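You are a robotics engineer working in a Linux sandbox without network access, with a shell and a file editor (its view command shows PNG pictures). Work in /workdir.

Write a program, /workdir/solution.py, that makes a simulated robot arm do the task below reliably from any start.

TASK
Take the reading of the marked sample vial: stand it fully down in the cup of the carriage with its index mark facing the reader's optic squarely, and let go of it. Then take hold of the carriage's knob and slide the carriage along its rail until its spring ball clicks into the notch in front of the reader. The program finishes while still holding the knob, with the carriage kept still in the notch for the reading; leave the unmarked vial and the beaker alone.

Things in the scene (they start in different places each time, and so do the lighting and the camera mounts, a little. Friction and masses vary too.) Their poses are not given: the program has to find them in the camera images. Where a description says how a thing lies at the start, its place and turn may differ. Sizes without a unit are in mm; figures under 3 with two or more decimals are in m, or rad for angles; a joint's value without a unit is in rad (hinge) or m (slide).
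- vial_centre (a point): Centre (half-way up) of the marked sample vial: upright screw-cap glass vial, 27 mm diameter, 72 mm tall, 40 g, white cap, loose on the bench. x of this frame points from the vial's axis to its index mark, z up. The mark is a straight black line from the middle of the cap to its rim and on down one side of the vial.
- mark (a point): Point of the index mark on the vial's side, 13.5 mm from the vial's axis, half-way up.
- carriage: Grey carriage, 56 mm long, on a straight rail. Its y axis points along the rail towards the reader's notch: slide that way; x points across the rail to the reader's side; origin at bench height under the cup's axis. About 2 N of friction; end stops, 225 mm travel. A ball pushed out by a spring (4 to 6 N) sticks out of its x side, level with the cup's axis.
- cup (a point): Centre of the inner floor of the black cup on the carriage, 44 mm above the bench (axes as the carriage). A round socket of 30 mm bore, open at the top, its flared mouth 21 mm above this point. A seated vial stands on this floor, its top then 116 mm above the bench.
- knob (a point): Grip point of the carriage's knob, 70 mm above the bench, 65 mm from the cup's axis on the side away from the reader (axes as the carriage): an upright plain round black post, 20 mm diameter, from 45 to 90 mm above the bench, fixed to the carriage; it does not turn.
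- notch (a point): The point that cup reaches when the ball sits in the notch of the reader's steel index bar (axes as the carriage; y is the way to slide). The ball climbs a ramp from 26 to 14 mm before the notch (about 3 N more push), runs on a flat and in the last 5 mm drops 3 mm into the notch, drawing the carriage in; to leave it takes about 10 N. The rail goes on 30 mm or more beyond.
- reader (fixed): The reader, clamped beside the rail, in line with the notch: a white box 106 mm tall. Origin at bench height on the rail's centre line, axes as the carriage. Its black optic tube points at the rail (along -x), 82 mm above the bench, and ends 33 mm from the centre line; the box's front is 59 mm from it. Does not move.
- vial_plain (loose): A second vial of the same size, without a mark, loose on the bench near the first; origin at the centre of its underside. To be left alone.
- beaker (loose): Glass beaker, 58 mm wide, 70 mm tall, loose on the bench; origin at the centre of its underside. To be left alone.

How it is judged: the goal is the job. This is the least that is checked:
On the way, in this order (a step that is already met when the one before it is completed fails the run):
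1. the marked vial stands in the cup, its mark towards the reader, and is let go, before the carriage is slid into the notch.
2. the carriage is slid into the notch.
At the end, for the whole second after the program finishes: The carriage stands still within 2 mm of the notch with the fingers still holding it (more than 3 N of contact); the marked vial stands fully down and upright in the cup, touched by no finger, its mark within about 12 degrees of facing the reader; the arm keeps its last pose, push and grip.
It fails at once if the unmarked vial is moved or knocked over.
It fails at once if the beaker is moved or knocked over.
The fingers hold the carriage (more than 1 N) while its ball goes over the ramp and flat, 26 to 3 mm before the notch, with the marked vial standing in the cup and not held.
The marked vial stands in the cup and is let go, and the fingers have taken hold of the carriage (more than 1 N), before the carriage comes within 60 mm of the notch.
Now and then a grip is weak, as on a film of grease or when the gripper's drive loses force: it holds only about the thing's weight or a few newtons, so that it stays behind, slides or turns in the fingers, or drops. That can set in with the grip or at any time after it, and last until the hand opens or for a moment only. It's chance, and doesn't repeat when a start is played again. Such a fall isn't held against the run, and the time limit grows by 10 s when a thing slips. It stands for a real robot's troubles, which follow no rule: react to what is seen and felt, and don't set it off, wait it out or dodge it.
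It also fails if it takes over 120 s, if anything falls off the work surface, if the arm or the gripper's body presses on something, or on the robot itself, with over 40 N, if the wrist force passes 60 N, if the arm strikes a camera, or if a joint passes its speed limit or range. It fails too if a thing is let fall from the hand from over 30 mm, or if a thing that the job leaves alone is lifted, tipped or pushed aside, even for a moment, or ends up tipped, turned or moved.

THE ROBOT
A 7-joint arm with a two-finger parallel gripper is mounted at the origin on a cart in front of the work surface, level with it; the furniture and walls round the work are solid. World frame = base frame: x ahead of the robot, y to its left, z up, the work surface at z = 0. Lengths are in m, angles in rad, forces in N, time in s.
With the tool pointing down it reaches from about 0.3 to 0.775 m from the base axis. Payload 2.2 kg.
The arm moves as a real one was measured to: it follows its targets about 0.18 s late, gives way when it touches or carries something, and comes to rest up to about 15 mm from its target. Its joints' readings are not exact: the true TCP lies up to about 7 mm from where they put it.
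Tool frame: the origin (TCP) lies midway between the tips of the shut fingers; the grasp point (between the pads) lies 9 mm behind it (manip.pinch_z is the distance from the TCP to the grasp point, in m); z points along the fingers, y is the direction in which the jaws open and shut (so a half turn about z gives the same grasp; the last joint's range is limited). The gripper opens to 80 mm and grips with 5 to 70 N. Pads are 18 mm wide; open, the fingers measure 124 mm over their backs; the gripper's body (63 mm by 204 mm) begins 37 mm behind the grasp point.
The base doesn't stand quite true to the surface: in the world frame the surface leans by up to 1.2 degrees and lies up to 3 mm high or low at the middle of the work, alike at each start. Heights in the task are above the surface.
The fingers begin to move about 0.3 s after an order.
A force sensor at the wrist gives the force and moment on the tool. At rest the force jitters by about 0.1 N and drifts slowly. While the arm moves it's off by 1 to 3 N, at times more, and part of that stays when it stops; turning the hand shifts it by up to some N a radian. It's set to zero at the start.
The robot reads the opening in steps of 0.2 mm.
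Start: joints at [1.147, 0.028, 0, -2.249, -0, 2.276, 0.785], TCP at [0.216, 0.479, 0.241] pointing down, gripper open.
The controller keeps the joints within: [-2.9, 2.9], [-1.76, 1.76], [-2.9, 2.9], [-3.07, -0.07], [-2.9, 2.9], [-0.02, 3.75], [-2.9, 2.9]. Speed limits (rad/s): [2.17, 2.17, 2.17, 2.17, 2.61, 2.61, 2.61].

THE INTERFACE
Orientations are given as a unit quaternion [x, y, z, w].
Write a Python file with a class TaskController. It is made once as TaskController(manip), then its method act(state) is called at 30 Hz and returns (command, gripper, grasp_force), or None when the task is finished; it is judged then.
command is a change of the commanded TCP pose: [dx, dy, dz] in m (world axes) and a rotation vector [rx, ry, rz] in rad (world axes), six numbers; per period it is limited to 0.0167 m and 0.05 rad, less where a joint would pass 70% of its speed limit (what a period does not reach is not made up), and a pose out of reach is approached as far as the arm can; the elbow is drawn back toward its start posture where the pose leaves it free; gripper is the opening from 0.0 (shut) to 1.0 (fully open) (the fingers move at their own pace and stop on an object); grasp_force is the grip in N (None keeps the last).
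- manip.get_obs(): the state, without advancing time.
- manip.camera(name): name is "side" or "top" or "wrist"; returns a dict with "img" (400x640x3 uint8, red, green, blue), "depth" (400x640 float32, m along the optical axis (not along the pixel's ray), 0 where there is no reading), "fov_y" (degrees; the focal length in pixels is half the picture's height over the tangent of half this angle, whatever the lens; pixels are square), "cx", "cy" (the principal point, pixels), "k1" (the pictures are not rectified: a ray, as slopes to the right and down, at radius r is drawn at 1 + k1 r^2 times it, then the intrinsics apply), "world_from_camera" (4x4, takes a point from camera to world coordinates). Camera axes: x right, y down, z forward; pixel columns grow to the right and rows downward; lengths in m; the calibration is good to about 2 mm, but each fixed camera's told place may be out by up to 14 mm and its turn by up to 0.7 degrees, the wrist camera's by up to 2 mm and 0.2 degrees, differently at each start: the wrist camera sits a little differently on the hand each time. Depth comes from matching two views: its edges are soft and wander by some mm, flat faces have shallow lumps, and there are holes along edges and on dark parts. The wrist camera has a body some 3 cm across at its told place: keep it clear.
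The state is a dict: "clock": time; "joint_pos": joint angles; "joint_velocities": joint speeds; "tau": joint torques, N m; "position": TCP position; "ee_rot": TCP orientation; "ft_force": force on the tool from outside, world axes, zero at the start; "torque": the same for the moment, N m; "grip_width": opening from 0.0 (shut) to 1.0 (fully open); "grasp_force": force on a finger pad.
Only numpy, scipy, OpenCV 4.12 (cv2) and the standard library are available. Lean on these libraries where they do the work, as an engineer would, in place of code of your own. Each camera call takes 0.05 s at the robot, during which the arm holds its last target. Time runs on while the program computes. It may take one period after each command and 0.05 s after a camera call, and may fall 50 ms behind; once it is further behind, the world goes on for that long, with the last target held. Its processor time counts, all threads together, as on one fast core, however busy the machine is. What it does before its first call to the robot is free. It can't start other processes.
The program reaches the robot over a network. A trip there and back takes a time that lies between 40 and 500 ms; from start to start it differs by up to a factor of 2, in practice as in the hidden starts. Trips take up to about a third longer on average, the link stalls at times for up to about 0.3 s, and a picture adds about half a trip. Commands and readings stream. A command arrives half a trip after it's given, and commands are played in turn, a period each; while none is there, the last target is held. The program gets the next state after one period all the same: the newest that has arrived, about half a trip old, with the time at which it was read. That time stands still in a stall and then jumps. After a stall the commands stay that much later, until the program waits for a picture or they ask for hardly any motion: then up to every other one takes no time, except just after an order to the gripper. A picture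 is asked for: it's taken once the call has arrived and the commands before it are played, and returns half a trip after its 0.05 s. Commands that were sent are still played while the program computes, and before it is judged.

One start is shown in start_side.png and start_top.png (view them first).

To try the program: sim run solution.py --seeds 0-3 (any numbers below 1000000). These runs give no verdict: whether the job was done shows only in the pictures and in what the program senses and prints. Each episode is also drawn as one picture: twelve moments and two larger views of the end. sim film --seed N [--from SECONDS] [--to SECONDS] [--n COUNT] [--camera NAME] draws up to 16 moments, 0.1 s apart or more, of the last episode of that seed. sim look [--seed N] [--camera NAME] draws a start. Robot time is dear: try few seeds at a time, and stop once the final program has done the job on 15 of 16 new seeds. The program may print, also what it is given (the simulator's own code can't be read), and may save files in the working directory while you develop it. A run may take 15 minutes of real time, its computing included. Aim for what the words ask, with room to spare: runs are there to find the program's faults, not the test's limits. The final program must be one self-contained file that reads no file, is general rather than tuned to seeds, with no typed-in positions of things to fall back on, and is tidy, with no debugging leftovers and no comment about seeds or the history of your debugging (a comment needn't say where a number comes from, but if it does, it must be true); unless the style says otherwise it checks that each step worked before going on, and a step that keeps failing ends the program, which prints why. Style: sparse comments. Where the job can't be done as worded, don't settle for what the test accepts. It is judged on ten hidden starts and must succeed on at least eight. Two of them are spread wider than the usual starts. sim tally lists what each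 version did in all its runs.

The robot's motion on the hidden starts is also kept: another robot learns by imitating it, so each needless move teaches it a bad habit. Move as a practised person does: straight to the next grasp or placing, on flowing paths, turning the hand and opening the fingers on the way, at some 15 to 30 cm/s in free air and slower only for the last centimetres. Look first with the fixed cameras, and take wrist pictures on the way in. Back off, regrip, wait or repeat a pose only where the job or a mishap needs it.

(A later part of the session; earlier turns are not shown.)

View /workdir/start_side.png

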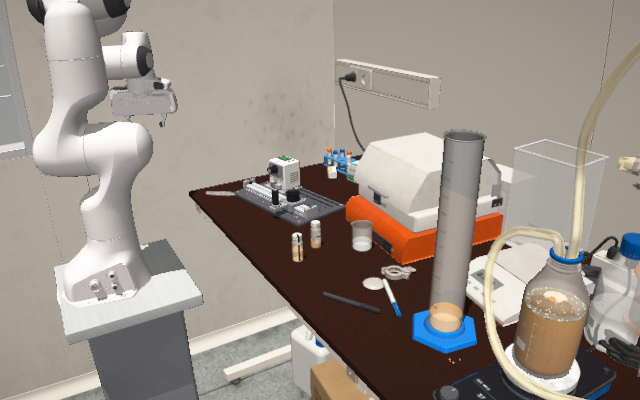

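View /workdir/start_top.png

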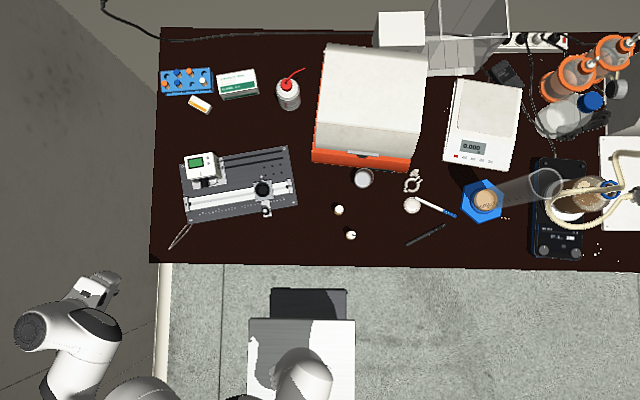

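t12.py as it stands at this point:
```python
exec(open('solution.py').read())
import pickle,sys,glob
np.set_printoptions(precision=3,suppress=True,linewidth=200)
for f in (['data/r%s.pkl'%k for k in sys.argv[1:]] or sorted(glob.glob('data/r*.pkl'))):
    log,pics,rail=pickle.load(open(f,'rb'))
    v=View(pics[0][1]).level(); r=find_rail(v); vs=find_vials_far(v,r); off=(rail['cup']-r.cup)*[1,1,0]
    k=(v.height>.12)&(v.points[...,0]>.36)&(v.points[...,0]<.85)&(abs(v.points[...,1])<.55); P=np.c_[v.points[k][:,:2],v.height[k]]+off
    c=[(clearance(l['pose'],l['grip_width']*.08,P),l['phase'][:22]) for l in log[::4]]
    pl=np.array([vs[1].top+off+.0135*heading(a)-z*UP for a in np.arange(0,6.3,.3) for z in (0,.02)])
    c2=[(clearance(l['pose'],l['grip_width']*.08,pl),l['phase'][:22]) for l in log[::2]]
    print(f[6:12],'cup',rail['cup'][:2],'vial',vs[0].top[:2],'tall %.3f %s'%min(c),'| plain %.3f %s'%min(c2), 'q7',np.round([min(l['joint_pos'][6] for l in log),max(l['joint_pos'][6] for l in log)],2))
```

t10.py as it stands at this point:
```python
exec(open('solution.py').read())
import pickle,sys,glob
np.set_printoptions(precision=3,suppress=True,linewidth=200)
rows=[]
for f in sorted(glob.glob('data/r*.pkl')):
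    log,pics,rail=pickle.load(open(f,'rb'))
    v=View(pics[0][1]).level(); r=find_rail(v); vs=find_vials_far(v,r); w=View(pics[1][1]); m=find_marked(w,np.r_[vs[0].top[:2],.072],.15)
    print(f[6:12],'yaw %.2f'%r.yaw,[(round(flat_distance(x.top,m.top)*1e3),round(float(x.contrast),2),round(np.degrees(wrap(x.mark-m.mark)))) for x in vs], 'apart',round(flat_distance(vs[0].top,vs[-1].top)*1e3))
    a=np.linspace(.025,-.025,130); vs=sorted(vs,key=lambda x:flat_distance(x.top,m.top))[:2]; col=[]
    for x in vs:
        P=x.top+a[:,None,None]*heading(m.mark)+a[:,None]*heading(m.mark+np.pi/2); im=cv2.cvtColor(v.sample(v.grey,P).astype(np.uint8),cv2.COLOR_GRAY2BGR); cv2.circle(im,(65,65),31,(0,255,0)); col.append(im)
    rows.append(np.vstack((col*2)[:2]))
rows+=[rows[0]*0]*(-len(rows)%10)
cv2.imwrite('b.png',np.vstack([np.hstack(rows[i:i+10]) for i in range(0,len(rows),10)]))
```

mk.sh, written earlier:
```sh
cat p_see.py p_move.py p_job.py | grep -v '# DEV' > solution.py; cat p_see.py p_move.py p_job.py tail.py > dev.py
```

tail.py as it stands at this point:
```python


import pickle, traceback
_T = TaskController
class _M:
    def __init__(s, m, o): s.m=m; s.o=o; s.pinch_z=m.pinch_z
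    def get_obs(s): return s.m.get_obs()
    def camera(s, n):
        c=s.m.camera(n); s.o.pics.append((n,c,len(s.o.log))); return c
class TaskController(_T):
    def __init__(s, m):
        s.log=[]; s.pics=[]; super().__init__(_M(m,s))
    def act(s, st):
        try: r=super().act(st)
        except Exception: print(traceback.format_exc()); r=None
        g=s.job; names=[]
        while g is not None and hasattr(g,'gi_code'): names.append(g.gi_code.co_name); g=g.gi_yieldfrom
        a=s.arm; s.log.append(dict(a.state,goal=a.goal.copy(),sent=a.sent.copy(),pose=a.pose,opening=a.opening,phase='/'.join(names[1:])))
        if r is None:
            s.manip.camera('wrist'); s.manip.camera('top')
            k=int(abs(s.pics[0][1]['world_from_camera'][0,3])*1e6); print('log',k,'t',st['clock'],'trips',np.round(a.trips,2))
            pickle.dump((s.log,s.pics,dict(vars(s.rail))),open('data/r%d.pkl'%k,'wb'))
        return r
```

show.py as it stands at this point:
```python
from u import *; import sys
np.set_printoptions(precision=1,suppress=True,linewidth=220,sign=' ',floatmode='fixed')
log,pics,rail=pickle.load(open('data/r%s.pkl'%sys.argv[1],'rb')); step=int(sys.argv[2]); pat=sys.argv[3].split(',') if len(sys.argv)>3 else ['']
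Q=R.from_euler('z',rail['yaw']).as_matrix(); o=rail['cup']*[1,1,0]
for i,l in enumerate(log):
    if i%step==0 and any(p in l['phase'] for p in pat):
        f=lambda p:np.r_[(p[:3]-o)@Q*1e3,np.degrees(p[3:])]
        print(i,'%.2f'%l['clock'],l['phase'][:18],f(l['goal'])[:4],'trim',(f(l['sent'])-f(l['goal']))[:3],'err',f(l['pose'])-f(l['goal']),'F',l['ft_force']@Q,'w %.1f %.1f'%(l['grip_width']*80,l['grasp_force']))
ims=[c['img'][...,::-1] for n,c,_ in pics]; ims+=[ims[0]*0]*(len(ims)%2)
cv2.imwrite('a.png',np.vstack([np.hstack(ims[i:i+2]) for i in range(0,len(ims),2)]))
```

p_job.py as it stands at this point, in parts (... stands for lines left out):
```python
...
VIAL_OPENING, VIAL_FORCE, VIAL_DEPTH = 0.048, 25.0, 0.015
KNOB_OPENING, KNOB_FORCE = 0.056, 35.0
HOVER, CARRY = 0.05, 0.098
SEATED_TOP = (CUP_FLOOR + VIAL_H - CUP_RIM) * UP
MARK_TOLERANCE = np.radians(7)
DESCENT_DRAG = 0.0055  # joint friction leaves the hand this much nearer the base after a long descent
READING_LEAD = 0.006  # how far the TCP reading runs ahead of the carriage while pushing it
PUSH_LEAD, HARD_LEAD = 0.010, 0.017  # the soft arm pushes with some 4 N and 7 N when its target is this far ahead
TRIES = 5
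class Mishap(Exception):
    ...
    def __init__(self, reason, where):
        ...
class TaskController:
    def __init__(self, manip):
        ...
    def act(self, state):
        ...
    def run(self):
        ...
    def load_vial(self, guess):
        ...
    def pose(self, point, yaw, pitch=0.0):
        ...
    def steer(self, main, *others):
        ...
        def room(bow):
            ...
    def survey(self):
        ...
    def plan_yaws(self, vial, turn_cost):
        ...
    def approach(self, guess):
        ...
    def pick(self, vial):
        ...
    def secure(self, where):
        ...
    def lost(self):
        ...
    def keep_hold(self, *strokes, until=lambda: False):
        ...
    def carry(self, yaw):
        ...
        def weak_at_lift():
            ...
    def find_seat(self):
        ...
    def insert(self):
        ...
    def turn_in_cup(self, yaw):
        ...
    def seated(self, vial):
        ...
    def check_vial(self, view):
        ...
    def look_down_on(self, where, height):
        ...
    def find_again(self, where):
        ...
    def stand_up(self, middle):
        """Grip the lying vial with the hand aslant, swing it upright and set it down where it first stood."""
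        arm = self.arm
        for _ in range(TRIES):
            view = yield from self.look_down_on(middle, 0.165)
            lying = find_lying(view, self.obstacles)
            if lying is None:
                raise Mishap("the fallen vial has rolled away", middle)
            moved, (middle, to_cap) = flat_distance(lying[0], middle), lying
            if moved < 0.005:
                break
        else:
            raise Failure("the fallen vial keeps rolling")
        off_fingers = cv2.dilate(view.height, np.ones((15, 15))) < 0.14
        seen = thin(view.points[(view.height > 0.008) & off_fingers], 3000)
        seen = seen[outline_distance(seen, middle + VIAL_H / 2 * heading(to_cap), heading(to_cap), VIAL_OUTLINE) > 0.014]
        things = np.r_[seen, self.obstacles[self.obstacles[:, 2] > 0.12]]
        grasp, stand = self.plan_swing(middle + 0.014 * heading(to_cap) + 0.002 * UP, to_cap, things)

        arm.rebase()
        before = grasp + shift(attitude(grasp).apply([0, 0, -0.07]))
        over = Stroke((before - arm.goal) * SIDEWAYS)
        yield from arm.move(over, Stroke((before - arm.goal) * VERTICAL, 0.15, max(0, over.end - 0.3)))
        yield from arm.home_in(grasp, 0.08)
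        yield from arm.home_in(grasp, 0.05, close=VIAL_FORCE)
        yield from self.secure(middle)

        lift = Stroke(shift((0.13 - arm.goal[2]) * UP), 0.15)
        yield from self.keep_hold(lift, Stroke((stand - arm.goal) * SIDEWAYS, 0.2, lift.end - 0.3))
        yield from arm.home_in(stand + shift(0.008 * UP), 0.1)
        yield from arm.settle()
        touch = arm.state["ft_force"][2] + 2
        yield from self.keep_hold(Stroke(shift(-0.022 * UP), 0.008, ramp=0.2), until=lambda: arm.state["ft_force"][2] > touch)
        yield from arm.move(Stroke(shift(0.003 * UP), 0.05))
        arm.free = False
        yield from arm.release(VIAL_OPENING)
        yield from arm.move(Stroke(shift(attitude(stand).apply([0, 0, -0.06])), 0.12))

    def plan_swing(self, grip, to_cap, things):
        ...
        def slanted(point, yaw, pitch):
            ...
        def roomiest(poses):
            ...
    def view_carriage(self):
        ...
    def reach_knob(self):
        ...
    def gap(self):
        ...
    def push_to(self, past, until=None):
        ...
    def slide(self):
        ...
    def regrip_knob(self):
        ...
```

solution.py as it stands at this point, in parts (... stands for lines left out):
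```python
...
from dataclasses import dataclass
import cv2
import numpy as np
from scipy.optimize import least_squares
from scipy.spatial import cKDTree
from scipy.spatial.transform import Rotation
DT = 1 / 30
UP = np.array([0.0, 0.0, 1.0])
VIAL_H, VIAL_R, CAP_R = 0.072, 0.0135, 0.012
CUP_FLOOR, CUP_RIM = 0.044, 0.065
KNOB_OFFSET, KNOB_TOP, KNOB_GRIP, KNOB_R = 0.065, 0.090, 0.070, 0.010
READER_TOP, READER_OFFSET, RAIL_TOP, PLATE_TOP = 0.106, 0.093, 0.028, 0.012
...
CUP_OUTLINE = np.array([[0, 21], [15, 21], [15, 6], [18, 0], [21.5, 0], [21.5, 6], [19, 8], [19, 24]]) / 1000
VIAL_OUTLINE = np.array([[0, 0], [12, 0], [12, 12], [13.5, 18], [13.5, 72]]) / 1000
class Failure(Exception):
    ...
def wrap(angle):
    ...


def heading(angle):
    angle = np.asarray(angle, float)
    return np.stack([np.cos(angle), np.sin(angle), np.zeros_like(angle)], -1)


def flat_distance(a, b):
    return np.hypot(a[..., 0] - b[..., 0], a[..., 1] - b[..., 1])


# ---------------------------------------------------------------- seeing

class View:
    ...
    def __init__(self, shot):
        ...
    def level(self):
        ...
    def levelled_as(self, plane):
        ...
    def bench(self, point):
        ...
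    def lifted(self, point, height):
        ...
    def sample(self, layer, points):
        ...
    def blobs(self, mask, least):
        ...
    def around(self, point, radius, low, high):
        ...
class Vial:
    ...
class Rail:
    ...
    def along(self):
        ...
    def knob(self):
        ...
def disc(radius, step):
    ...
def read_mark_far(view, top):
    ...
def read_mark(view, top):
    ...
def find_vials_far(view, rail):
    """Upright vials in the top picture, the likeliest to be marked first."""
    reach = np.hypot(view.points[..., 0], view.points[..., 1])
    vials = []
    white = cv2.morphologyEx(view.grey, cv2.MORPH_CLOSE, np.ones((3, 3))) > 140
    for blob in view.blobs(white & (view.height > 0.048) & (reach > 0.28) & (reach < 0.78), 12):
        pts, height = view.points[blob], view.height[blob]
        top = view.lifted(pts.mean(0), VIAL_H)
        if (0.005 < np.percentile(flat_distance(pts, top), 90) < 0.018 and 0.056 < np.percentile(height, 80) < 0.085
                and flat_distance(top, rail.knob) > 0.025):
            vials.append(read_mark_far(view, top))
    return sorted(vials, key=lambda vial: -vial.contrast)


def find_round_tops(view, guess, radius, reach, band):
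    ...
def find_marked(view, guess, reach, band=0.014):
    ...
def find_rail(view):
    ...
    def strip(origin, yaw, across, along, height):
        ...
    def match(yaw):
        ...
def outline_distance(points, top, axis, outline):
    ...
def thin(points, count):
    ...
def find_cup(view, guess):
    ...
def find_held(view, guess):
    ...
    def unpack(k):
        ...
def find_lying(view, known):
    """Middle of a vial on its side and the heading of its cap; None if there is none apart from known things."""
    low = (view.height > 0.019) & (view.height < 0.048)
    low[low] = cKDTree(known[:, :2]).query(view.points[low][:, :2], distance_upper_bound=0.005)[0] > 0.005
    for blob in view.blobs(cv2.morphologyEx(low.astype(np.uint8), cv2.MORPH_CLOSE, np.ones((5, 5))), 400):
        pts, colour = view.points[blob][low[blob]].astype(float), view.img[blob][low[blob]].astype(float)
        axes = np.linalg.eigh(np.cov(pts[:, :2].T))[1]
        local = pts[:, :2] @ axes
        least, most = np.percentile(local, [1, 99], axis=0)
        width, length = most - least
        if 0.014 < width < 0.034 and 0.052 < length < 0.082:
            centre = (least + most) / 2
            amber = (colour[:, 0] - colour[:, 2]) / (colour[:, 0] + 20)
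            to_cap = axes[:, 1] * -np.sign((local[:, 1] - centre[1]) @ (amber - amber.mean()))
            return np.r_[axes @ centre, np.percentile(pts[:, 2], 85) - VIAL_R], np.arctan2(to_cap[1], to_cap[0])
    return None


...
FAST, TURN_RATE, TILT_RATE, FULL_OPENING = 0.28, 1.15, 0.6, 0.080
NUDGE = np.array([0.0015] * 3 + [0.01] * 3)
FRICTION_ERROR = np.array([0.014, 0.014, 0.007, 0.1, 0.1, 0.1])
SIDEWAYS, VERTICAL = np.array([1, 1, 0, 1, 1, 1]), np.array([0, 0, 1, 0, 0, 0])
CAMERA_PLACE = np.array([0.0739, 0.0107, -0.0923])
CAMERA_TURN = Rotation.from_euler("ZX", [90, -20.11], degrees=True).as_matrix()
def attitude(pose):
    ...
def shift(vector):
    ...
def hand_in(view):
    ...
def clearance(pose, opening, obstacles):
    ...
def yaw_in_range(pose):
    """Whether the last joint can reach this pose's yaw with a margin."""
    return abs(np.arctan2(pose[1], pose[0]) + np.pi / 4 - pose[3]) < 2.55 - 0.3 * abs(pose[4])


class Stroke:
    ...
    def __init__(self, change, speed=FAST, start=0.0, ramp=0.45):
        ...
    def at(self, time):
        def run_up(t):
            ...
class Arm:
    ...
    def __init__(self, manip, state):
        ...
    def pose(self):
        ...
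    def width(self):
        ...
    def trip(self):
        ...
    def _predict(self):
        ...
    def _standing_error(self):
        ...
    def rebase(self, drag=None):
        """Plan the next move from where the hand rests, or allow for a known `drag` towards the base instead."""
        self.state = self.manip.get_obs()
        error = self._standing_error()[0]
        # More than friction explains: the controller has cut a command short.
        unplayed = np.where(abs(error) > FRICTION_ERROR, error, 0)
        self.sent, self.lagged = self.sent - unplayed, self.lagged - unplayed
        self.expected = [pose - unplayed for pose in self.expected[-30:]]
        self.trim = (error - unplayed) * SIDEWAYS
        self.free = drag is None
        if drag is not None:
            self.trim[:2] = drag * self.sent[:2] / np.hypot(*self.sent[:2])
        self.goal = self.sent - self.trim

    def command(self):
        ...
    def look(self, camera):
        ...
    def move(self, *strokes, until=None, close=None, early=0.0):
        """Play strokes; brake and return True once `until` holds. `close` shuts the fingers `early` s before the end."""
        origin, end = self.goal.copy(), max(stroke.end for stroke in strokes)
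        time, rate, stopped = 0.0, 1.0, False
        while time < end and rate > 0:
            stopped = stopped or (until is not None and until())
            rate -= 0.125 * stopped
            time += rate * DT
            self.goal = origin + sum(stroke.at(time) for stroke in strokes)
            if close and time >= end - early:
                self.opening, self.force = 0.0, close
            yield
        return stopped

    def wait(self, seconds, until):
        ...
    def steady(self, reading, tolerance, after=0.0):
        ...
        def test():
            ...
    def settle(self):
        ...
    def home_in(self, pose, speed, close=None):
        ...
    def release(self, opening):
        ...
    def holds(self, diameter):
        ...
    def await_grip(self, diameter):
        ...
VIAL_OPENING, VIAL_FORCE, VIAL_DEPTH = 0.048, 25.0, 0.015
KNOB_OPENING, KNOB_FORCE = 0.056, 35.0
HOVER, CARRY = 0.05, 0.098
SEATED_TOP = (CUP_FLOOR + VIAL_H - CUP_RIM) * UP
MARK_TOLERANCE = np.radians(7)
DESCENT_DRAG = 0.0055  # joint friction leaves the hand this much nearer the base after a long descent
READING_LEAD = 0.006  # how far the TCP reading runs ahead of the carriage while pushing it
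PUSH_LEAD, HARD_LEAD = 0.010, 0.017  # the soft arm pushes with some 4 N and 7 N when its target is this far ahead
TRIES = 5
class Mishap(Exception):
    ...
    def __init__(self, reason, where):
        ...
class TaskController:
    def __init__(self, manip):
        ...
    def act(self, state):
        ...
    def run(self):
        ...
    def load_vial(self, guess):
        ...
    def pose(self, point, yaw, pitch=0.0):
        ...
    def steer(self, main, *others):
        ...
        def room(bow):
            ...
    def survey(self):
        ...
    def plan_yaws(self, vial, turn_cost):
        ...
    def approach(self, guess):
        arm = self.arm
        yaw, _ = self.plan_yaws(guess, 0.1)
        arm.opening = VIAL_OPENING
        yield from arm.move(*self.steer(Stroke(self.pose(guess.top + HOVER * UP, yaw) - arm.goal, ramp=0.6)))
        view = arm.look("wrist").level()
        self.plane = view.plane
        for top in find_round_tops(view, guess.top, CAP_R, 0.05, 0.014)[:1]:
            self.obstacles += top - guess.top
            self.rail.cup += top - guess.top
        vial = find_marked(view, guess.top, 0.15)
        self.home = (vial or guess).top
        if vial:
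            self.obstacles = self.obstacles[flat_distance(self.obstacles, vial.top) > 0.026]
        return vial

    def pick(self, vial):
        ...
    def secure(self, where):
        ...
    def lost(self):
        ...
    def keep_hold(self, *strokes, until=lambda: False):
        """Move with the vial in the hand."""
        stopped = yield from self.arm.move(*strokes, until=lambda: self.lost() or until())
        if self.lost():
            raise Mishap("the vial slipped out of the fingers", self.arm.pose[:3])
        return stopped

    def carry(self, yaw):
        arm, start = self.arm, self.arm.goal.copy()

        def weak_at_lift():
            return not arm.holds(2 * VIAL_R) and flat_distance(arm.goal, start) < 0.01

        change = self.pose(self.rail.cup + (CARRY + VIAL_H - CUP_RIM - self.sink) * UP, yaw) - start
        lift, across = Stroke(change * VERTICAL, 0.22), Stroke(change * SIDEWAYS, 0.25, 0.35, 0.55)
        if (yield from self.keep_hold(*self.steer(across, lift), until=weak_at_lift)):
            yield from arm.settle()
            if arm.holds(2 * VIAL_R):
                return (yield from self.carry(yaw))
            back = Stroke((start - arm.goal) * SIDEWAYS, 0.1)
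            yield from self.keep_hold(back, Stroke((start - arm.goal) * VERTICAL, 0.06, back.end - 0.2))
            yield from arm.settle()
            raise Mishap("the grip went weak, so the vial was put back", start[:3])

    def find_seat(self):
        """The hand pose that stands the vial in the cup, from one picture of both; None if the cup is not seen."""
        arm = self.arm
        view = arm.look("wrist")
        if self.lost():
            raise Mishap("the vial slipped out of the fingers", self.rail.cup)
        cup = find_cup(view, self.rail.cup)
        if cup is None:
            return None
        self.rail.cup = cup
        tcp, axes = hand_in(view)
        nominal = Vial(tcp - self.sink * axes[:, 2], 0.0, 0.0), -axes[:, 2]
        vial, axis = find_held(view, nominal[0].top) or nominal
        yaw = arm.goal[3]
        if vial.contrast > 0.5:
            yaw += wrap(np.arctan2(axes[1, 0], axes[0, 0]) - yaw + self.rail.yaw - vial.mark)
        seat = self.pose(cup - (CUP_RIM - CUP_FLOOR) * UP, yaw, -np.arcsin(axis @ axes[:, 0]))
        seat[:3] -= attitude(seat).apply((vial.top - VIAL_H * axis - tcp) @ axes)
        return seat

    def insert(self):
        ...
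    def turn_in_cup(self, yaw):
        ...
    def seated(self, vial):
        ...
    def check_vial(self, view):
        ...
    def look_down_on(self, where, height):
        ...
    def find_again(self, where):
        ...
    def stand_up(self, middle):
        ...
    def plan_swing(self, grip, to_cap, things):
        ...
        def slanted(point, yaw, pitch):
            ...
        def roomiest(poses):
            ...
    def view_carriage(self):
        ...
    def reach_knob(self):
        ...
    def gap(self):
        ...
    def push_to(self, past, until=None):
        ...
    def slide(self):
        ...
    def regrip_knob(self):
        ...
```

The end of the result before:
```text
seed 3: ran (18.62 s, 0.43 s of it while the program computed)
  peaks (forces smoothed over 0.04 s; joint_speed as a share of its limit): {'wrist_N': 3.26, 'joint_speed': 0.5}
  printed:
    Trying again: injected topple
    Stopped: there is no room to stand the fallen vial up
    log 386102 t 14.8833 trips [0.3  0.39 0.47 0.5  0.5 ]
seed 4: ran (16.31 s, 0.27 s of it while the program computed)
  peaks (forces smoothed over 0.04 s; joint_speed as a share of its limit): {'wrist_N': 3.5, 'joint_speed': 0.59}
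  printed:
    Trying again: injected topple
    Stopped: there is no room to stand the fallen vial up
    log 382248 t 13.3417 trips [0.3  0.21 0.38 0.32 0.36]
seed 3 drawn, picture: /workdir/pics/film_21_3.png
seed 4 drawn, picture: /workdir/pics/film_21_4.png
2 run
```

```bash
cd /workdir; python - <<'E'
import pickle,numpy as np,cv2
rows=[]
for k in (386102,382248):
    log,pics,rail=pickle.load(open('data/r%d.pkl'%k,'rb')); rows.append(np.hstack([pics[i][1]['img'][...,::-1] for i in (0,-3)]))
cv2.imwrite('a.png',np.vstack(rows))
E
cat > t15.py <<'E'
exec(open('solution.py').read())
import pickle,sys
np.set_printoptions(precision=3,suppress=True,linewidth=200)
for k in sys.argv[1:]:
    log,pics,rail=pickle.load(open('data/r%s.pkl'%k,'rb'))
    class M: 
        pinch_z=.0088
        def camera(s,n): return pics[0][1]
        def get_obs(s): return log[0]
    t=TaskController(M()); t.arm=Arm(t.manip,log[0]); g=t.survey(); v=View(pics[1][1]).level(); t.plane=v.plane; t.home=find_marked(v,g.top,.1).top
    t.obstacles=t.obstacles[flat_distance(t.obstacles,g.top)>.026]+t.home-g.top
    view=View(pics[-3][1]).levelled_as(t.plane); middle,to_cap=find_lying(view,t.obstacles); print(middle,to_cap)
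    seen = thin(view.points[(view.height > 0.008) & (cv2.dilate(view.height, np.ones((15, 15))) < 0.14)], 3000)
    seen = seen[outline_distance(seen, middle + VIAL_H / 2 * heading(to_cap), heading(to_cap), VIAL_OUTLINE) > 0.014]
    things = np.r_[seen, t.obstacles[t.obstacles[:, 2] > 0.12]]; grip=middle + 0.014 * heading(to_cap) + 0.002 * UP
    for h in range(-2,3):
        for sl in ((-45,-30,-20,0) if h%2 else (45,30,20,0)):
            p=t.pose(grip,to_cap+h*np.pi,np.radians(sl)); p+=shift(attitude(p).apply([0,0,.0088]))
            if yaw_in_range(p): print('  ',round(p[3],2),sl,round(clearance(p,.048,things)*1e3,1))
    for pit in (-60,45,60): print(pit,[(y,round(clearance(t.pose(t.home-.02*UP,np.radians(y),np.radians(pit)),.048,things)*1e3)) for y in range(-120,211,30)])
E
python t15.py 386102 382248
```

View /workdir/a.png

```text
[ 0.496 -0.275  0.011] -1.2618718404266278
   -1.26 45 0.0
   -1.26 30 0.0
   -1.26 20 0.0
   -1.26 0 0.0
   1.88 -45 0.0
   1.88 -30 0.0
   1.88 -20 0.0
   1.88 0 0.0
-60 [(-120, 0), (-90, 0), (-60, 0), (-30, 0), (0, 5), (30, 26), (60, 32), (90, 0), (120, 0), (150, 0), (180, 0), (210, 0)]
45 [(-120, 30), (-90, 0), (-60, 0), (-30, 0), (0, 0), (30, 0), (60, 0), (90, 0), (120, 0), (150, 0), (180, 7), (210, 25)]
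60 [(-120, 4), (-90, 0), (-60, 0), (-30, 0), (0, 0), (30, 0), (60, 0), (90, 0), (120, 0), (150, 0), (180, 5), (210, 3)]
[ 0.48 -0.13  0.01] -0.8008545118277183
   -0.8 45 0.0
   -0.8 30 0.0
   -0.8 20 0.0
   -0.8 0 0.0
   2.34 -45 0.0
   2.34 -30 0.0
   2.34 -20 0.0
   2.34 0 0.0
-60 [(-120, 0), (-90, 21), (-60, 21), (-30, 39), (0, 64), (30, 25), (60, 37), (90, 28), (120, 0), (150, 0), (180, 0), (210, 0)]
45 [(-120, 35), (-90, 18), (-60, 4), (-30, 0), (0, 0), (30, 0), (60, 0), (90, 15), (120, 33), (150, 47), (180, 67), (210, 39)]
60 [(-120, 33), (-90, 0), (-60, 0), (-30, 0), (0, 0), (30, 0), (60, 0), (90, 6), (120, 21), (150, 39), (180, 64), (210, 25)]
```

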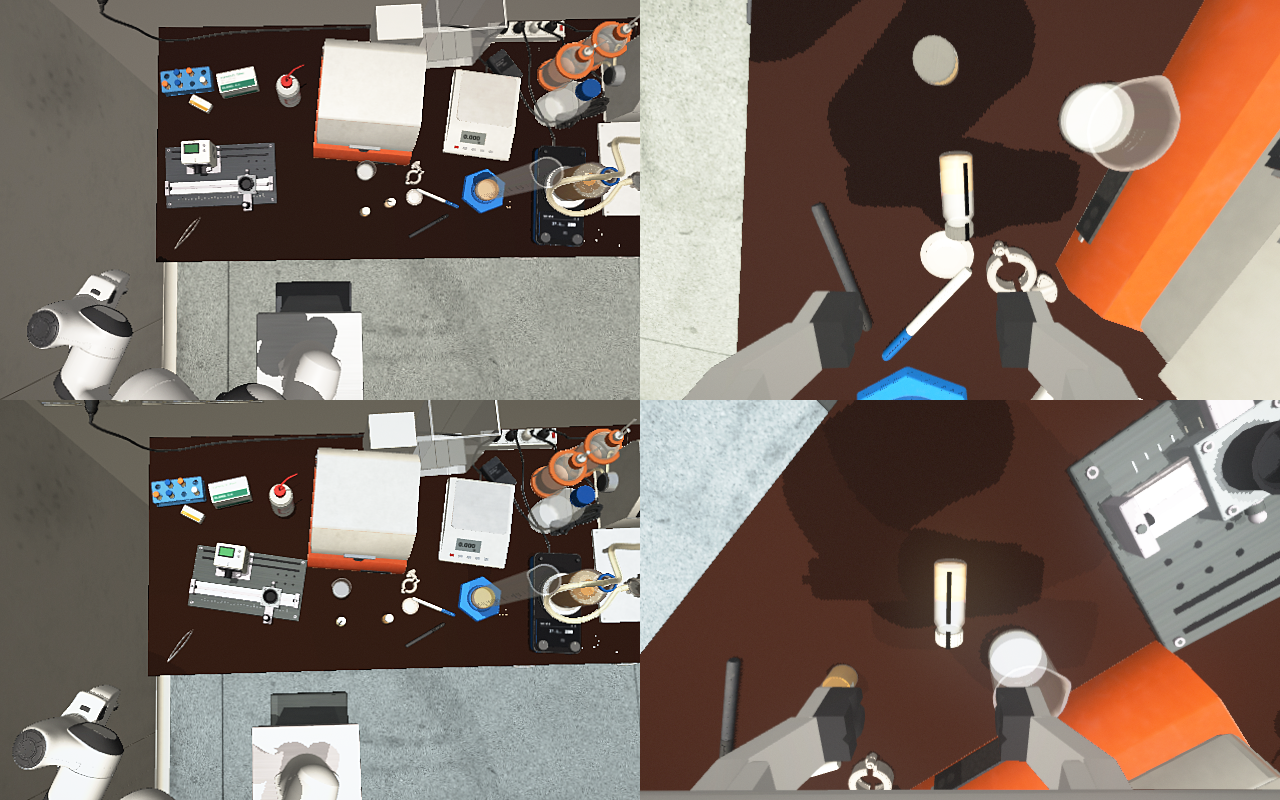

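```bash
cd /workdir; python - <<'E'
s=open('p_job.py').read()
s=s.replace('''        things = np.r_[seen, self.obstacles[self.obstacles[:, 2] > 0.12]]
''','''        in_sight = view.sample(off_fingers.astype(np.float32), self.obstacles) > 0.5
        things = np.r_[seen, self.obstacles[~in_sight | (self.obstacles[:, 2] > 0.12)]]
''')
open('p_job.py','w').write(s)
E
sh mk.sh; mkdir -p old; mv data/r*.pkl old/; sim run dev.py --seeds 10-19 | grep -v drawn; K=$(ls data/r*.pkl | sed 's/[^0-9]//g'); python t8.py $K; python t12.py
```

View /workdir/b.png

```text
seed 10: ran (24.6 s, 0.23 s of it while the program computed)
  peaks (forces smoothed over 0.04 s; joint_speed as a share of its limit): {'wrist_N': 6.66, 'joint_speed': 0.49}
  printed:
    Trying again: the vial slipped out of the fingers
    seated [-0.6  0.1 -0.1] 4.6
    gap -0.1 lead 9.9
    log 372481 t 22.2167 trips [0.3  0.17 0.33 0.41 0.41 0.31]
seed 11: ran (21.61 s, 0.39 s of it while the program computed)
  peaks (forces smoothed over 0.04 s; joint_speed as a share of its limit): {'wrist_N': 7.39, 'joint_speed': 0.29}
  printed:
    seated [-0.7 -0.2 -0.2] -0.6
    gap 1.5 lead 11.5
    log 355753 t 18.6917 trips [0.3  0.29 0.5  0.5  0.41]
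seed 12: ran (19.91 s, 0.29 s of it while the program computed)
  peaks (forces smoothed over 0.04 s; joint_speed as a share of its limit): {'wrist_N': 6.79, 'joint_speed': 0.27}
  printed:
    seated [-0.6 -0.4 -0.1] -0.5
    gap -0.2 lead 9.8
    log 359634 t 17.2167 trips [0.3  0.21 0.42 0.37 0.46]
seed 13: ran (19.72 s, 0.23 s of it while the program computed)
  peaks (forces smoothed over 0.04 s; joint_speed as a share of its limit): {'wrist_N': 6.63, 'joint_speed': 0.28}
  printed:
    seated [-1.4 -0.1 -0.1] -0.8
    gap -0.8 lead 9.2
    log 382865 t 17.2 trips [0.3  0.17 0.27 0.34 0.3 ]
seed 14: ran (11.32 s, 0.17 s of it while the program computed)
  peaks (forces smoothed over 0.04 s; joint_speed as a share of its limit): {'wrist_N': 3.44, 'joint_speed': 0.51}
  printed:
    Stopped: there is no room to stand the fallen vial up
    log 357772 t 8.4083 trips [0.3  0.18 0.32 0.29 0.29 0.28 0.31]
seed 15: ran (24.49 s, 0.33 s of it while the program computed)
  peaks (forces smoothed over 0.04 s; joint_speed as a share of its limit): {'wrist_N': 6.52, 'joint_speed': 0.6}
  printed:
    seated [-0.4 -0.5  0.2] 0.0
    gap 1.8 lead 11.8
    log 367100 t 21.475 trips [0.3  0.27 0.49 0.5  0.46]
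seed 16: ran (20.78 s, 0.12 s of it while the program computed)
  peaks (forces smoothed over 0.04 s; joint_speed as a share of its limit): {'wrist_N': 6.77, 'joint_speed': 0.34}
  printed:
    seated [-0.5  0.5  0.5] -4.1
    gap 0.2 lead 10.2
    log 350853 t 18.2583 trips [0.3  0.3  0.33 0.4  0.34]
seed 17: ran (19.28 s, 0.16 s of it while the program computed)
  peaks (forces smoothed over 0.04 s; joint_speed as a share of its limit): {'wrist_N': 7.02, 'joint_speed': 0.66}
  printed:
    seated [-0.6  2.1  0.4] -0.1
    gap 0.8 lead 10.8
    log 375256 t 16.9667 trips [0.3  0.14 0.29 0.33 0.26]
seed 18: ran (26.75 s, 0.42 s of it while the program computed)
  peaks (forces smoothed over 0.04 s; joint_speed as a share of its limit): {'wrist_N': 6.48, 'joint_speed': 0.55}
  printed:
    Trying again: the vial slipped out of the fingers
    seated [ 0.1 -0.5  0.1] 2.7
    gap -0.0 lead 10.0
    log 355961 t 23.9583 trips [0.3  0.5  0.47 0.41 0.42 0.39]
seed 19: ran (27.77 s, 0.06 s of it while the program computed)
  peaks (forces smoothed over 0.04 s; joint_speed as a share of its limit): {'wrist_N': 7.29, 'joint_speed': 0.41}
  printed:
    Trying again: the grip went weak, so the vial was put back
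    seated [-0.5 -0.1  0.8] -0.5
    gap 0.2 lead 10.2
    log 368255 t 25.0 trips [0.3  0.27 0.48 0.45 0.5  0.38]
10 run
350853 final mark -2.3 grasp [-0.2  1.3  0.8] rim [-2.5 -1.9] seat [0.1 0.1 0.8] knob [1.1 0.9 1. ] end grip 35.0 drift in last .15s 0.05
355753 final mark -0.5 grasp [-0.   1.4  0.9] rim [-1.8 -1.6] seat [ 0.6 -0.3  1.4] knob [ 0.6 -0.5  1.6] end grip 34.9 drift in last .15s 0.25
355961 final mark 3.6 grasp [0.5 1.8 1.4] rim [-2.7 -1.9] seat [ 0.5 -0.4  1.1] knob [0.2 0.7 1.7] end grip 35.0 drift in last .15s 0.10
350853 cup [0.574 0.072] vial [ 0.43  -0.179] tall 0.029 load_vial/view_carriag | plain 0.027 load_vial/pick/secure/ q7 [0.53 2.45]
355753 cup [0.499 0.096] vial [ 0.433 -0.27 ] tall 0.058 load_vial/carry/keep_h | plain 0.126 load_vial/carry/keep_h q7 [0.79 1.5 ]
355961 cup [0.522 0.148] vial [ 0.464 -0.12 ] tall 0.046 load_vial/carry/keep_h | plain 0.076 load_vial/carry/keep_h q7 [-1.56  1.53]
357772 cup [0.622 0.153] vial [0.634 0.134] tall 0.113 load_vial/find_again/l | plain 0.259 load_vial/find_again/l q7 [-1.25  0.79]
359634 cup [0.519 0.122] vial [ 0.454 -0.209] tall 0.059 load_vial/carry/keep_h | plain 0.036 load_vial/pick/secure/ q7 [0.79 1.42]
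367100 cup [0.559 0.101] vial [ 0.536 -0.21 ] tall 0.018 load_vial/carry/keep_h | plain 0.022 load_vial/view_carriag q7 [-2.67  1.96]
368255 cup [0.512 0.127] vial [ 0.506 -0.056] tall 0.045 load_vial/carry/keep_h | plain 0.078 load_vial/pick/secure/ q7 [0.08 1.56]
372481 cup [0.539 0.055] vial [ 0.426 -0.285] tall 0.057 load_vial/carry/keep_h | plain 0.071 slide/await_grip/wait q7 [-0.99  1.31]
375256 cup [0.584 0.099] vial [ 0.436 -0.143] tall 0.039 load_vial/carry/keep_h | plain 0.031 load_vial/pick/secure/ q7 [-2.6   1.26]
382865 cup [0.603 0.166] vial [ 0.475 -0.177] tall 0.037 load_vial/carry/keep_h | plain 0.053 load_vial/pick/secure/ q7 [0.79 2.44]
Traceback (most recent call last):
  File "/workdir/t8.py", line 18, in <module>
    L=[l for l in log if l['phase'].startswith('load_vial/insert')]; seat=L[-1]['goal'][2]+.0005; l=[l for l in L if l['pose'][2]<seat+.022][-1::-1][-1]
                                                                          ~^^^^
IndexError: list index out of range
```

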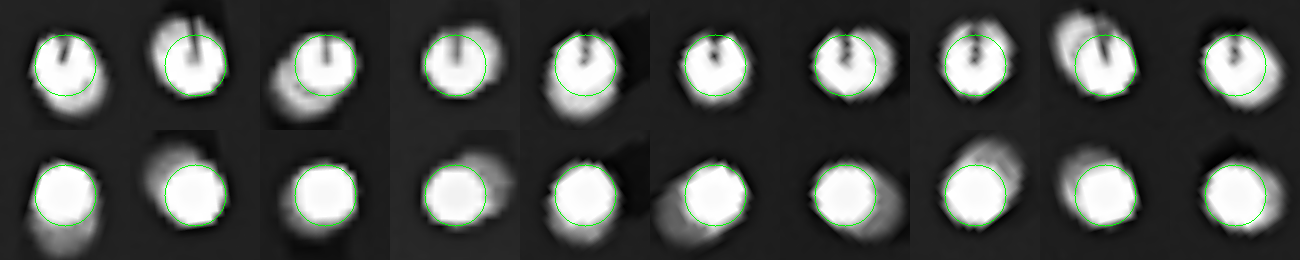

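```bash
cd /workdir; python t10.py 2>&1 | tail -12; python - <<'E'
exec(open('solution.py').read())
import pickle
np.set_printoptions(precision=3,suppress=True,linewidth=200)
log,pics,rail=pickle.load(open('data/r357772.pkl','rb')); v=View(pics[0][1]).level(); r=find_rail(v); print(r,find_vials_far(v,r))
cv2.imwrite('a.png',np.vstack([cv2.resize(v.img[100:260,150:450,::-1],None,fx=640*2/300,fy=640*2/300)[:,:1280],np.hstack([pics[i][1]['img'][...,::-1] for i in (1,-3)])]))
for k in (372481,355961,368255):
    log=pickle.load(open('data/r%d.pkl'%k,'rb'))[0]; i0=[i for i,l in enumerate(log) if 'carry' in l['phase']][0]; print(k)
    for l in log[i0:i0+66:3]: print('  ',l['phase'][10:32],(l['goal']-log[i0]['goal'])[:3]*1e3//1,(l['pose']-log[i0]['pose'])[:3]*1e3//1,'w %.1f f %.1f'%(l['grip_width']*80,l['grasp_force']))
E
```

View /workdir/a.png

```text
350853 yaw -0.06 [(14, 0.5, 6), (49, 0.01, -124)] apart 63
355753 yaw -0.19 [(17, 0.58, -3), (254, 0.31, -113), (275, 0.3, -113), (98, 0.01, -76)] apart 94
355961 yaw -0.17 [(15, 0.72, -2), (94, 0.01, 10)] apart 108
Traceback (most recent call last):
  File "/workdir/t10.py", line 8, in <module>
    print(f[6:12],'yaw %.2f'%r.yaw,[(round(flat_distance(x.top,m.top)*1e3),round(float(x.contrast),2),round(np.degrees(wrap(x.mark-m.mark)))) for x in vs], 'apart',round(flat_distance(vs[0].top,vs[-1].top)*1e3))
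                                                               ^^^^^
AttributeError: 'NoneType' object has no attribute 'top'
Rail(yaw=np.float64(0.15076540617890455), cup=array([0.622, 0.153, 0.068]), travel=np.float64(0.14873681316185697)) [Vial(top=array([0.634, 0.134, 0.075]), mark=np.float64(2.2278894463386476), contrast=np.float32(0.8713062)), Vial(top=array([ 0.506, -0.199,  0.07 ]), mark=np.float64(2.243027778818054), contrast=np.float32(0.5030356)), Vial(top=array([ 0.494, -0.123,  0.071]), mark=np.float64(1.9781814839730674), contrast=np.float32(0.009908799))]
372481
   carry/keep_hold/move [0. 0. 0.] [0. 0. 0.] w 26.2 f 24.9
   carry/keep_hold/move [0. 0. 2.] [ 0. -1. -1.] w 26.2 f 24.9
   carry/keep_hold/move [ 0.  0. 10.] [ 1. -1. -1.] w 26.4 f 10.5
   carry/keep_hold/move [ 0.  0. 20.] [ 1. -1. -1.] w 26.7 f 1.7
   carry/keep_hold/move [ 0.  0. 27.] [ 1. -2. -2.] w 26.7 f 1.5
   carry/settle/wait [ 0.  0. 28.] [ 0. -2. -2.] w 26.7 f 1.5
   carry/settle/wait [ 0.  0. 28.] [ 0. -2. -3.] w 26.7 f 1.5
   carry/settle/wait [ 0.  0. 28.] [ 0. -2. -3.] w 26.7 f 1.5
   carry/settle/wait [ 0.  0. 28.] [ 0. -3. -2.] w 26.7 f 1.5
   carry/settle/wait [ 0.  0. 28.] [ 2. -5.  3.] w 26.7 f 1.5
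   carry/settle/wait [ 0.  0. 28.] [ 4. -6. 11.] w 26.7 f 1.5
   carry/settle/wait [ 0.  0. 28.] [ 6. -7. 20.] w 26.4 f 1.5
   carry/settle/wait [ 0.  0. 28.] [ 7. -7. 24.] w 9.0 f 0.0
   carry/settle/wait [ 0.  0. 28.] [ 7. -7. 25.] w 1.2 f 0.0
   carry/keep_hold/move [ 0.  0. 28.] [ 7. -7. 24.] w 0.5 f 0.0
   carry/keep_hold/move [ 0.  0. 28.] [ 7. -7. 24.] w 0.5 f 0.0
   carry/keep_hold/move [ 0.  0. 27.] [ 7. -7. 24.] w 0.5 f 0.0
   find_again/look_down_o [ 0.  0. 28.] [ 7. -7. 24.] w 0.5 f 0.0
   find_again/look_down_o [ 0.  0. 31.] [ 7. -7. 23.] w 0.5 f 0.0
   find_again/look_down_o [ 0.  0. 41.] [ 6. -6. 23.] w 0.5 f 0.0
   find_again/look_down_o [ 0.  0. 56.] [ 6. -6. 23.] w 0.5 f 0.0
   find_again/look_down_o [ 0. -1. 76.] [ 6. -6. 23.] w 0.5 f 0.0
355961
   carry/keep_hold/move [0. 0. 0.] [0. 0. 0.] w 26.2 f 25.2
   carry/keep_hold/move [0. 0. 2.] [ 0.  0. -1.] w 26.2 f 25.0
   carry/keep_hold/move [ 0.  0. 10.] [ 0.  0. -1.] w 26.2 f 25.0
   carry/keep_hold/move [ 0.  0. 25.] [ 1. -1. -1.] w 26.2 f 25.0
   carry/keep_hold/move [ 0.  0. 45.] [ 1. -1. -1.] w 26.2 f 25.0
   carry/keep_hold/move [ 0.  2. 67.] [ 2. -1. -1.] w 26.2 f 25.0
   carry/keep_hold/move [ 1.  8. 84.] [ 2. -1. -1.] w 26.4 f 14.0
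   carry/keep_hold/move [ 3. 16. 92.] [ 2. -1. -1.] w 26.7 f 3.4
   carry/keep_hold/move [ 4. 20. 94.] [ 2. -2.  0.] w 26.7 f 3.4
   carry/settle/wait [ 4. 21. 95.] [ 4. -3.  5.] w 26.7 f 3.4
   carry/settle/wait [ 4. 21. 95.] [ 7. -2. 18.] w 25.5 f 1.9
   carry/settle/wait [ 4. 21. 95.] [10. -1. 38.] w 6.3 f 0.0
   carry/settle/wait [ 4. 21. 95.] [12.  2. 60.] w 0.7 f 0.0
   carry/settle/wait [ 4. 21. 95.] [13.  5. 75.] w 0.5 f 0.0
   carry/settle/wait [ 4. 21. 95.] [15.  9. 89.] w 0.5 f 0.0
   carry/settle/wait [ 4. 21. 95.] [16. 13. 94.] w 0.5 f 0.0
   carry/settle/wait [ 4. 21. 95.] [16. 16. 94.] w 0.5 f 0.0
   carry/settle/wait [ 4. 21. 95.] [16. 17. 94.] w 0.5 f 0.0
   carry/settle/wait [ 4. 21. 95.] [16. 17. 94.] w 0.5 f 0.0
   carry/settle/wait [ 4. 21. 95.] [16. 18. 93.] w 0.5 f 0.0
   carry/settle/wait [ 4. 21. 95.] [16. 18. 93.] w 0.5 f 0.0
   carry/keep_hold/move [ 4. 20. 95.] [16. 18. 93.] w 0.5 f 0.0
368255
   carry/keep_hold/move [0. 0. 0.] [0. 0. 0.] w 26.4 f 25.1
   carry/keep_hold/move [0. 0. 2.] [ 0.  0. -1.] w 26.2 f 25.0
   carry/keep_hold/move [ 0.  0. 10.] [ 0.  0. -1.] w 26.4 f 14.0
   carry/keep_hold/move [ 0.  0. 20.] [ 0.  0. -1.] w 26.7 f 6.4
   carry/keep_hold/move [ 0.  0. 27.] [ 1.  0. -1.] w 26.7 f 5.8
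   carry/settle/wait [ 0.  0. 28.] [ 1.  0. -1.] w 26.7 f 5.8
   carry/settle/wait [ 0.  0. 28.] [ 1.  0. -1.] w 26.7 f 5.8
   carry/settle/wait [ 0.  0. 28.] [ 1.  0. -1.] w 26.7 f 5.8
   carry/settle/wait [ 0.  0. 28.] [ 2. -1.  0.] w 26.7 f 5.8
   carry/settle/wait [ 0.  0. 28.] [ 4. -2.  6.] w 26.7 f 5.8
   carry/settle/wait [ 0.  0. 28.] [ 6. -2. 16.] w 26.7 f 5.8
   carry/settle/wait [ 0.  0. 28.] [ 7. -2. 21.] w 26.7 f 5.8
   carry/settle/wait [ 0.  0. 28.] [ 8. -2. 23.] w 26.7 f 5.8
   carry/settle/wait [ 0.  0. 28.] [ 8. -2. 23.] w 26.7 f 5.8
   carry/settle/wait [ 0.  0. 28.] [ 8. -2. 23.] w 26.7 f 5.8
   carry/keep_hold/move [ 0.  0. 28.] [ 7. -2. 23.] w 26.7 f 5.8
   carry/keep_hold/move [ 0.  0. 26.] [ 7. -2. 23.] w 26.7 f 5.8
   carry/keep_hold/move [ 0.  0. 22.] [ 7. -2. 22.] w 26.7 f 5.8
   carry/keep_hold/move [ 0.  0. 17.] [ 7. -2. 22.] w 26.7 f 5.8
   carry/keep_hold/move [ 0.  0. 11.] [ 7. -2. 22.] w 26.7 f 5.8
   carry/keep_hold/move [0. 0. 5.] [ 7. -2. 22.] w 26.7 f 5.8
   carry/keep_hold/move [0. 0. 2.] [ 7. -2. 22.] w 26.7 f 5.8
```

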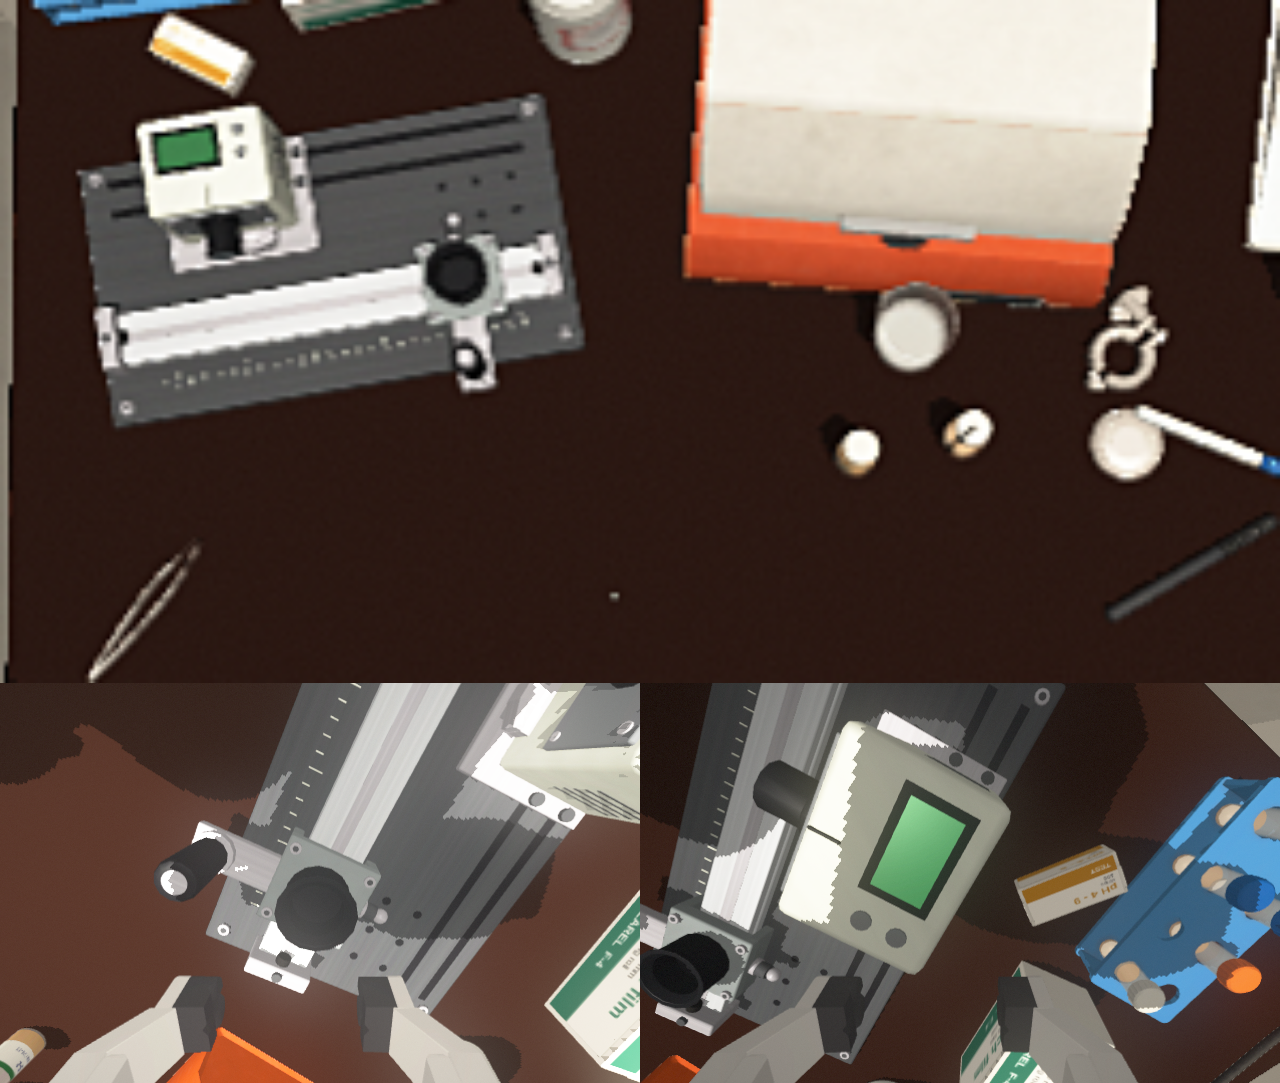

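```bash
cd /workdir; python - <<'E'
s=open('p_see.py').read()
s=s.replace('''        if (0.005 < np.percentile(flat_distance(pts, top), 90) < 0.018 and 0.056 < np.percentile(height, 80) < 0.085
                and flat_distance(top, rail.knob) > 0.025):
''','''        free_standing = np.mean(view.sample(view.height, top + ring) < 0.03) > 0.6
        if (0.005 < np.percentile(flat_distance(pts, top), 90) < 0.018 and 0.056 < np.percentile(height, 80) < 0.085
                and free_standing and min(flat_distance(top, rail.knob), flat_distance(top, rail.cup)) > 0.05):
''')
s=s.replace('''    vials = []
    white =''','''    vials, ring = [], 0.028 * heading(np.linspace(0, 2 * np.pi, 24, endpoint=False))
    white =''')
s=s.replace('''        if 0.014 < width < 0.034 and 0.052 < length < 0.082:''','''        if 0.014 < width < 0.03 and 0.052 < length < 0.082 and np.percentile(view.height[blob], 85) > 0.0235:''')
open('p_see.py','w').write(s)

s=open('p_move.py').read()
s=s.replace("rate -= 0.125 * stopped","rate = max(0.0, rate - 0.25 * stopped)")
s=s.replace("self.trim[:2] = drag * self.sent[:2] / np.hypot(*self.sent[:2])","self.trim[:3] = drag * heading(bearing(self.sent))")
s=s.replace("np.arctan2(pose[1], pose[0])","bearing(pose)")
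open('p_move.py','w').write(s)
s=open('p_see.py').read()
s=s.replace('''def flat_distance''','''def bearing(vector):
    return np.arctan2(vector[1], vector[0])


def flat_distance''')
for n in ('away','aim','middle','to_cap'): s=s.replace(f"np.arctan2({n}[1], {n}[0])",f"bearing({n})")
open('p_see.py','w').write(s)

s=open('p_job.py').read()
for n in ('middle','spot'): s=s.replace(f"np.arctan2({n}[1], {n}[0])",f"bearing({n})")
s=s.replace("np.arctan2(axes[1, 0], axes[0, 0])","bearing(axes[:, 0])")
a=s.index('    def carry'); b=s.index('    def find_seat')
s=s[:a]+'''    def carry(self, yaw):
        """Lift the vial and bring it above the cup. If the grip weakens as it lifts, put it back and grip again."""
        arm, start = self.arm, self.arm.goal.copy()
        above = self.pose(self.rail.cup + (CARRY + VIAL_H - CUP_RIM - self.sink) * UP, yaw)
        # Friction changes sides as the hand starts upwards; without this the lift would veer outwards.
        straighten = shift(-DESCENT_DRAG * heading(bearing(start)))

        def weak_at_lift():
            return not arm.holds(2 * VIAL_R) and flat_distance(arm.goal, start + straighten) < 0.01

        for _ in range(3):
            lift = Stroke((above - start) * VERTICAL, 0.22)
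            across = Stroke((above - start) * SIDEWAYS - straighten, 0.25, 0.35, 0.55)
            strokes = self.steer(across, lift, Stroke(straighten, 0.03, ramp=0.2))
            if not (yield from self.keep_hold(*strokes, until=weak_at_lift)):
                return
            if arm.goal[2] - start[2] > self.sink - 0.002:
                yield from arm.settle()
            back = Stroke((start - arm.goal) * SIDEWAYS, 0.1, ramp=0.2)
            yield from self.keep_hold(back, Stroke((start - arm.goal) * VERTICAL, 0.08, ramp=0.2))
            yield from arm.settle()
            yield from self.secure(start[:3])
        raise Mishap("the grip keeps going weak", start[:3])

'''+s[b:]
s=s.replace('''        """Move with the vial in the hand."""
        stopped = yield from self.arm.move(*strokes, until=lambda: self.lost() or until())
''','''        """Move with the vial in the hand."""
        stopped = self.lost() or (yield from self.arm.move(*strokes, until=lambda: self.lost() or until()))
''')
s=s.replace('''        yield from arm.move(*self.steer(Stroke(self.pose(guess.top + HOVER * UP, yaw) - arm.goal, ramp=0.6)))
''','''        change = self.pose(guess.top + HOVER * UP, yaw) - arm.goal
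        last_joint_turn = abs(change[3] - bearing(guess.top) + bearing(arm.goal))
        speed = min(FAST, 1.3 * np.linalg.norm(change[:3]) / (last_joint_turn + 0.01))
        yield from arm.move(*self.steer(Stroke(change, speed, ramp=0.6)))
''')
open('p_job.py','w').write(s)
E
sh mk.sh; cat > t16.py <<'E'
exec(open('solution.py').read())
import pickle,glob
for f in sorted(glob.glob('data/r*.pkl')+glob.glob('old/r*.pkl')):
    log,pics,rail=pickle.load(open(f,'rb')); out=[]
    for c in (pics[0][1],):
        v=View(c).level(); r=find_rail(v)
        vs=find_vials_far(v,r)
        print(f,[(np.round(x.top[:2],2).tolist(),round(float(x.contrast),2),int(np.median(v.sample(v.grey,x.top+disc(.009,.002))))) for x in vs], 'v',np.round(abs(np.array([l['joint_velocities'] for l in log])).max(0),1))
E
python t16.py
```

```text
data/r350853.pkl [([0.43, -0.18], 0.5, 252), ([0.48, -0.14], 0.01, 253)] v [0.6 0.6 0.2 0.5 0.3 0.5 0.9]
data/r355753.pkl [([0.43, -0.27], 0.58, 253), ([0.44, -0.18], 0.01, 251)] v [0.6 0.6 0.3 0.6 0.6 0.5 0.4]
data/r355961.pkl [([0.46, -0.12], 0.72, 254), ([0.49, -0.22], 0.01, 252)] v [0.4 0.6 0.4 0.5 0.5 0.5 1.4]
data/r357772.pkl [([0.51, -0.2], 0.5, 252), ([0.49, -0.12], 0.01, 252)] v [0.5 0.8 0.3 1.1 0.1 0.6 1.1]
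data/r359634.pkl [([0.45, -0.21], 0.55, 251), ([0.45, -0.14], 0.01, 253)] v [0.6 0.6 0.3 0.6 0.5 0.5 0.4]
data/r367100.pkl [([0.54, -0.21], 0.49, 249), ([0.5, -0.14], 0.01, 250)] v [0.5 0.6 0.4 0.5 0.5 0.4 1.6]
data/r368255.pkl [([0.51, -0.06], 0.51, 250), ([0.46, -0.23], 0.03, 252)] v [0.4 0.5 0.3 0.5 0.3 0.5 1.1]
data/r372481.pkl [([0.43, -0.29], 0.56, 252), ([0.47, -0.1], 0.01, 249)] v [0.5 0.8 0.5 0.6 1.  0.5 1.3]
data/r375256.pkl [([0.44, -0.14], 0.49, 251), ([0.36, -0.17], 0.02, 250)] v [0.4 0.6 0.5 0.6 0.8 0.5 1.7]
data/r382865.pkl [([0.48, -0.18], 0.55, 249), ([0.53, -0.1], 0.02, 249)] v [0.5 0.5 0.3 0.5 0.3 0.5 0.7]
old/r357944.pkl [([0.48, -0.16], 0.59, 252), ([0.41, -0.27], 0.01, 253)] v [0.5 0.5 0.3 0.5 0.4 0.5 0.8]
old/r359249.pkl [([0.41, -0.17], 0.54, 253), ([0.47, -0.21], 0.01, 253)] v [0.4 0.6 0.5 0.6 0.7 0.6 1.7]
old/r361920.pkl [([0.55, -0.23], 0.44, 251), ([0.45, -0.13], 0.02, 252)] v [0.7 0.6 0.4 0.6 0.5 0.4 1.4]
old/r363506.pkl [([0.43, -0.16], 0.5, 247), ([0.48, -0.24], 0.01, 248)] v [0.6 0.6 0.4 0.5 0.7 0.5 1.5]
old/r371797.pkl [([0.5, -0.17], 0.49, 252), ([0.48, -0.11], 0.01, 253)] v [0.5 0.5 0.3 0.5 0.4 0.5 0.8]
old/r377738.pkl [([0.45, -0.04], 0.56, 254), ([0.42, -0.28], 0.01, 254)] v [1.5 0.7 1.4 0.5 1.8 1.  1.8]
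old/r378432.pkl [([0.47, -0.1], 0.61, 250), ([0.44, -0.22], 0.01, 251)] v [0.5 0.5 0.2 0.5 0.3 0.5 1. ]
old/r382248.pkl [([0.45, -0.11], 0.58, 253), ([0.45, -0.25], 0.01, 253)] v [0.4 0.5 0.4 0.5 0.6 0.8 1.6]
old/r386102.pkl [([0.48, -0.26], 0.66, 251), ([0.46, -0.18], 0.02, 251)] v [0.5 0.7 0.4 0.6 0.7 0.7 1.3]
old/r388573.pkl [([0.43, -0.14], 0.5, 253), ([0.47, -0.1], 0.01, 252)] v [0.6 0.6 0.3 0.6 0.3 0.6 1. ]
```

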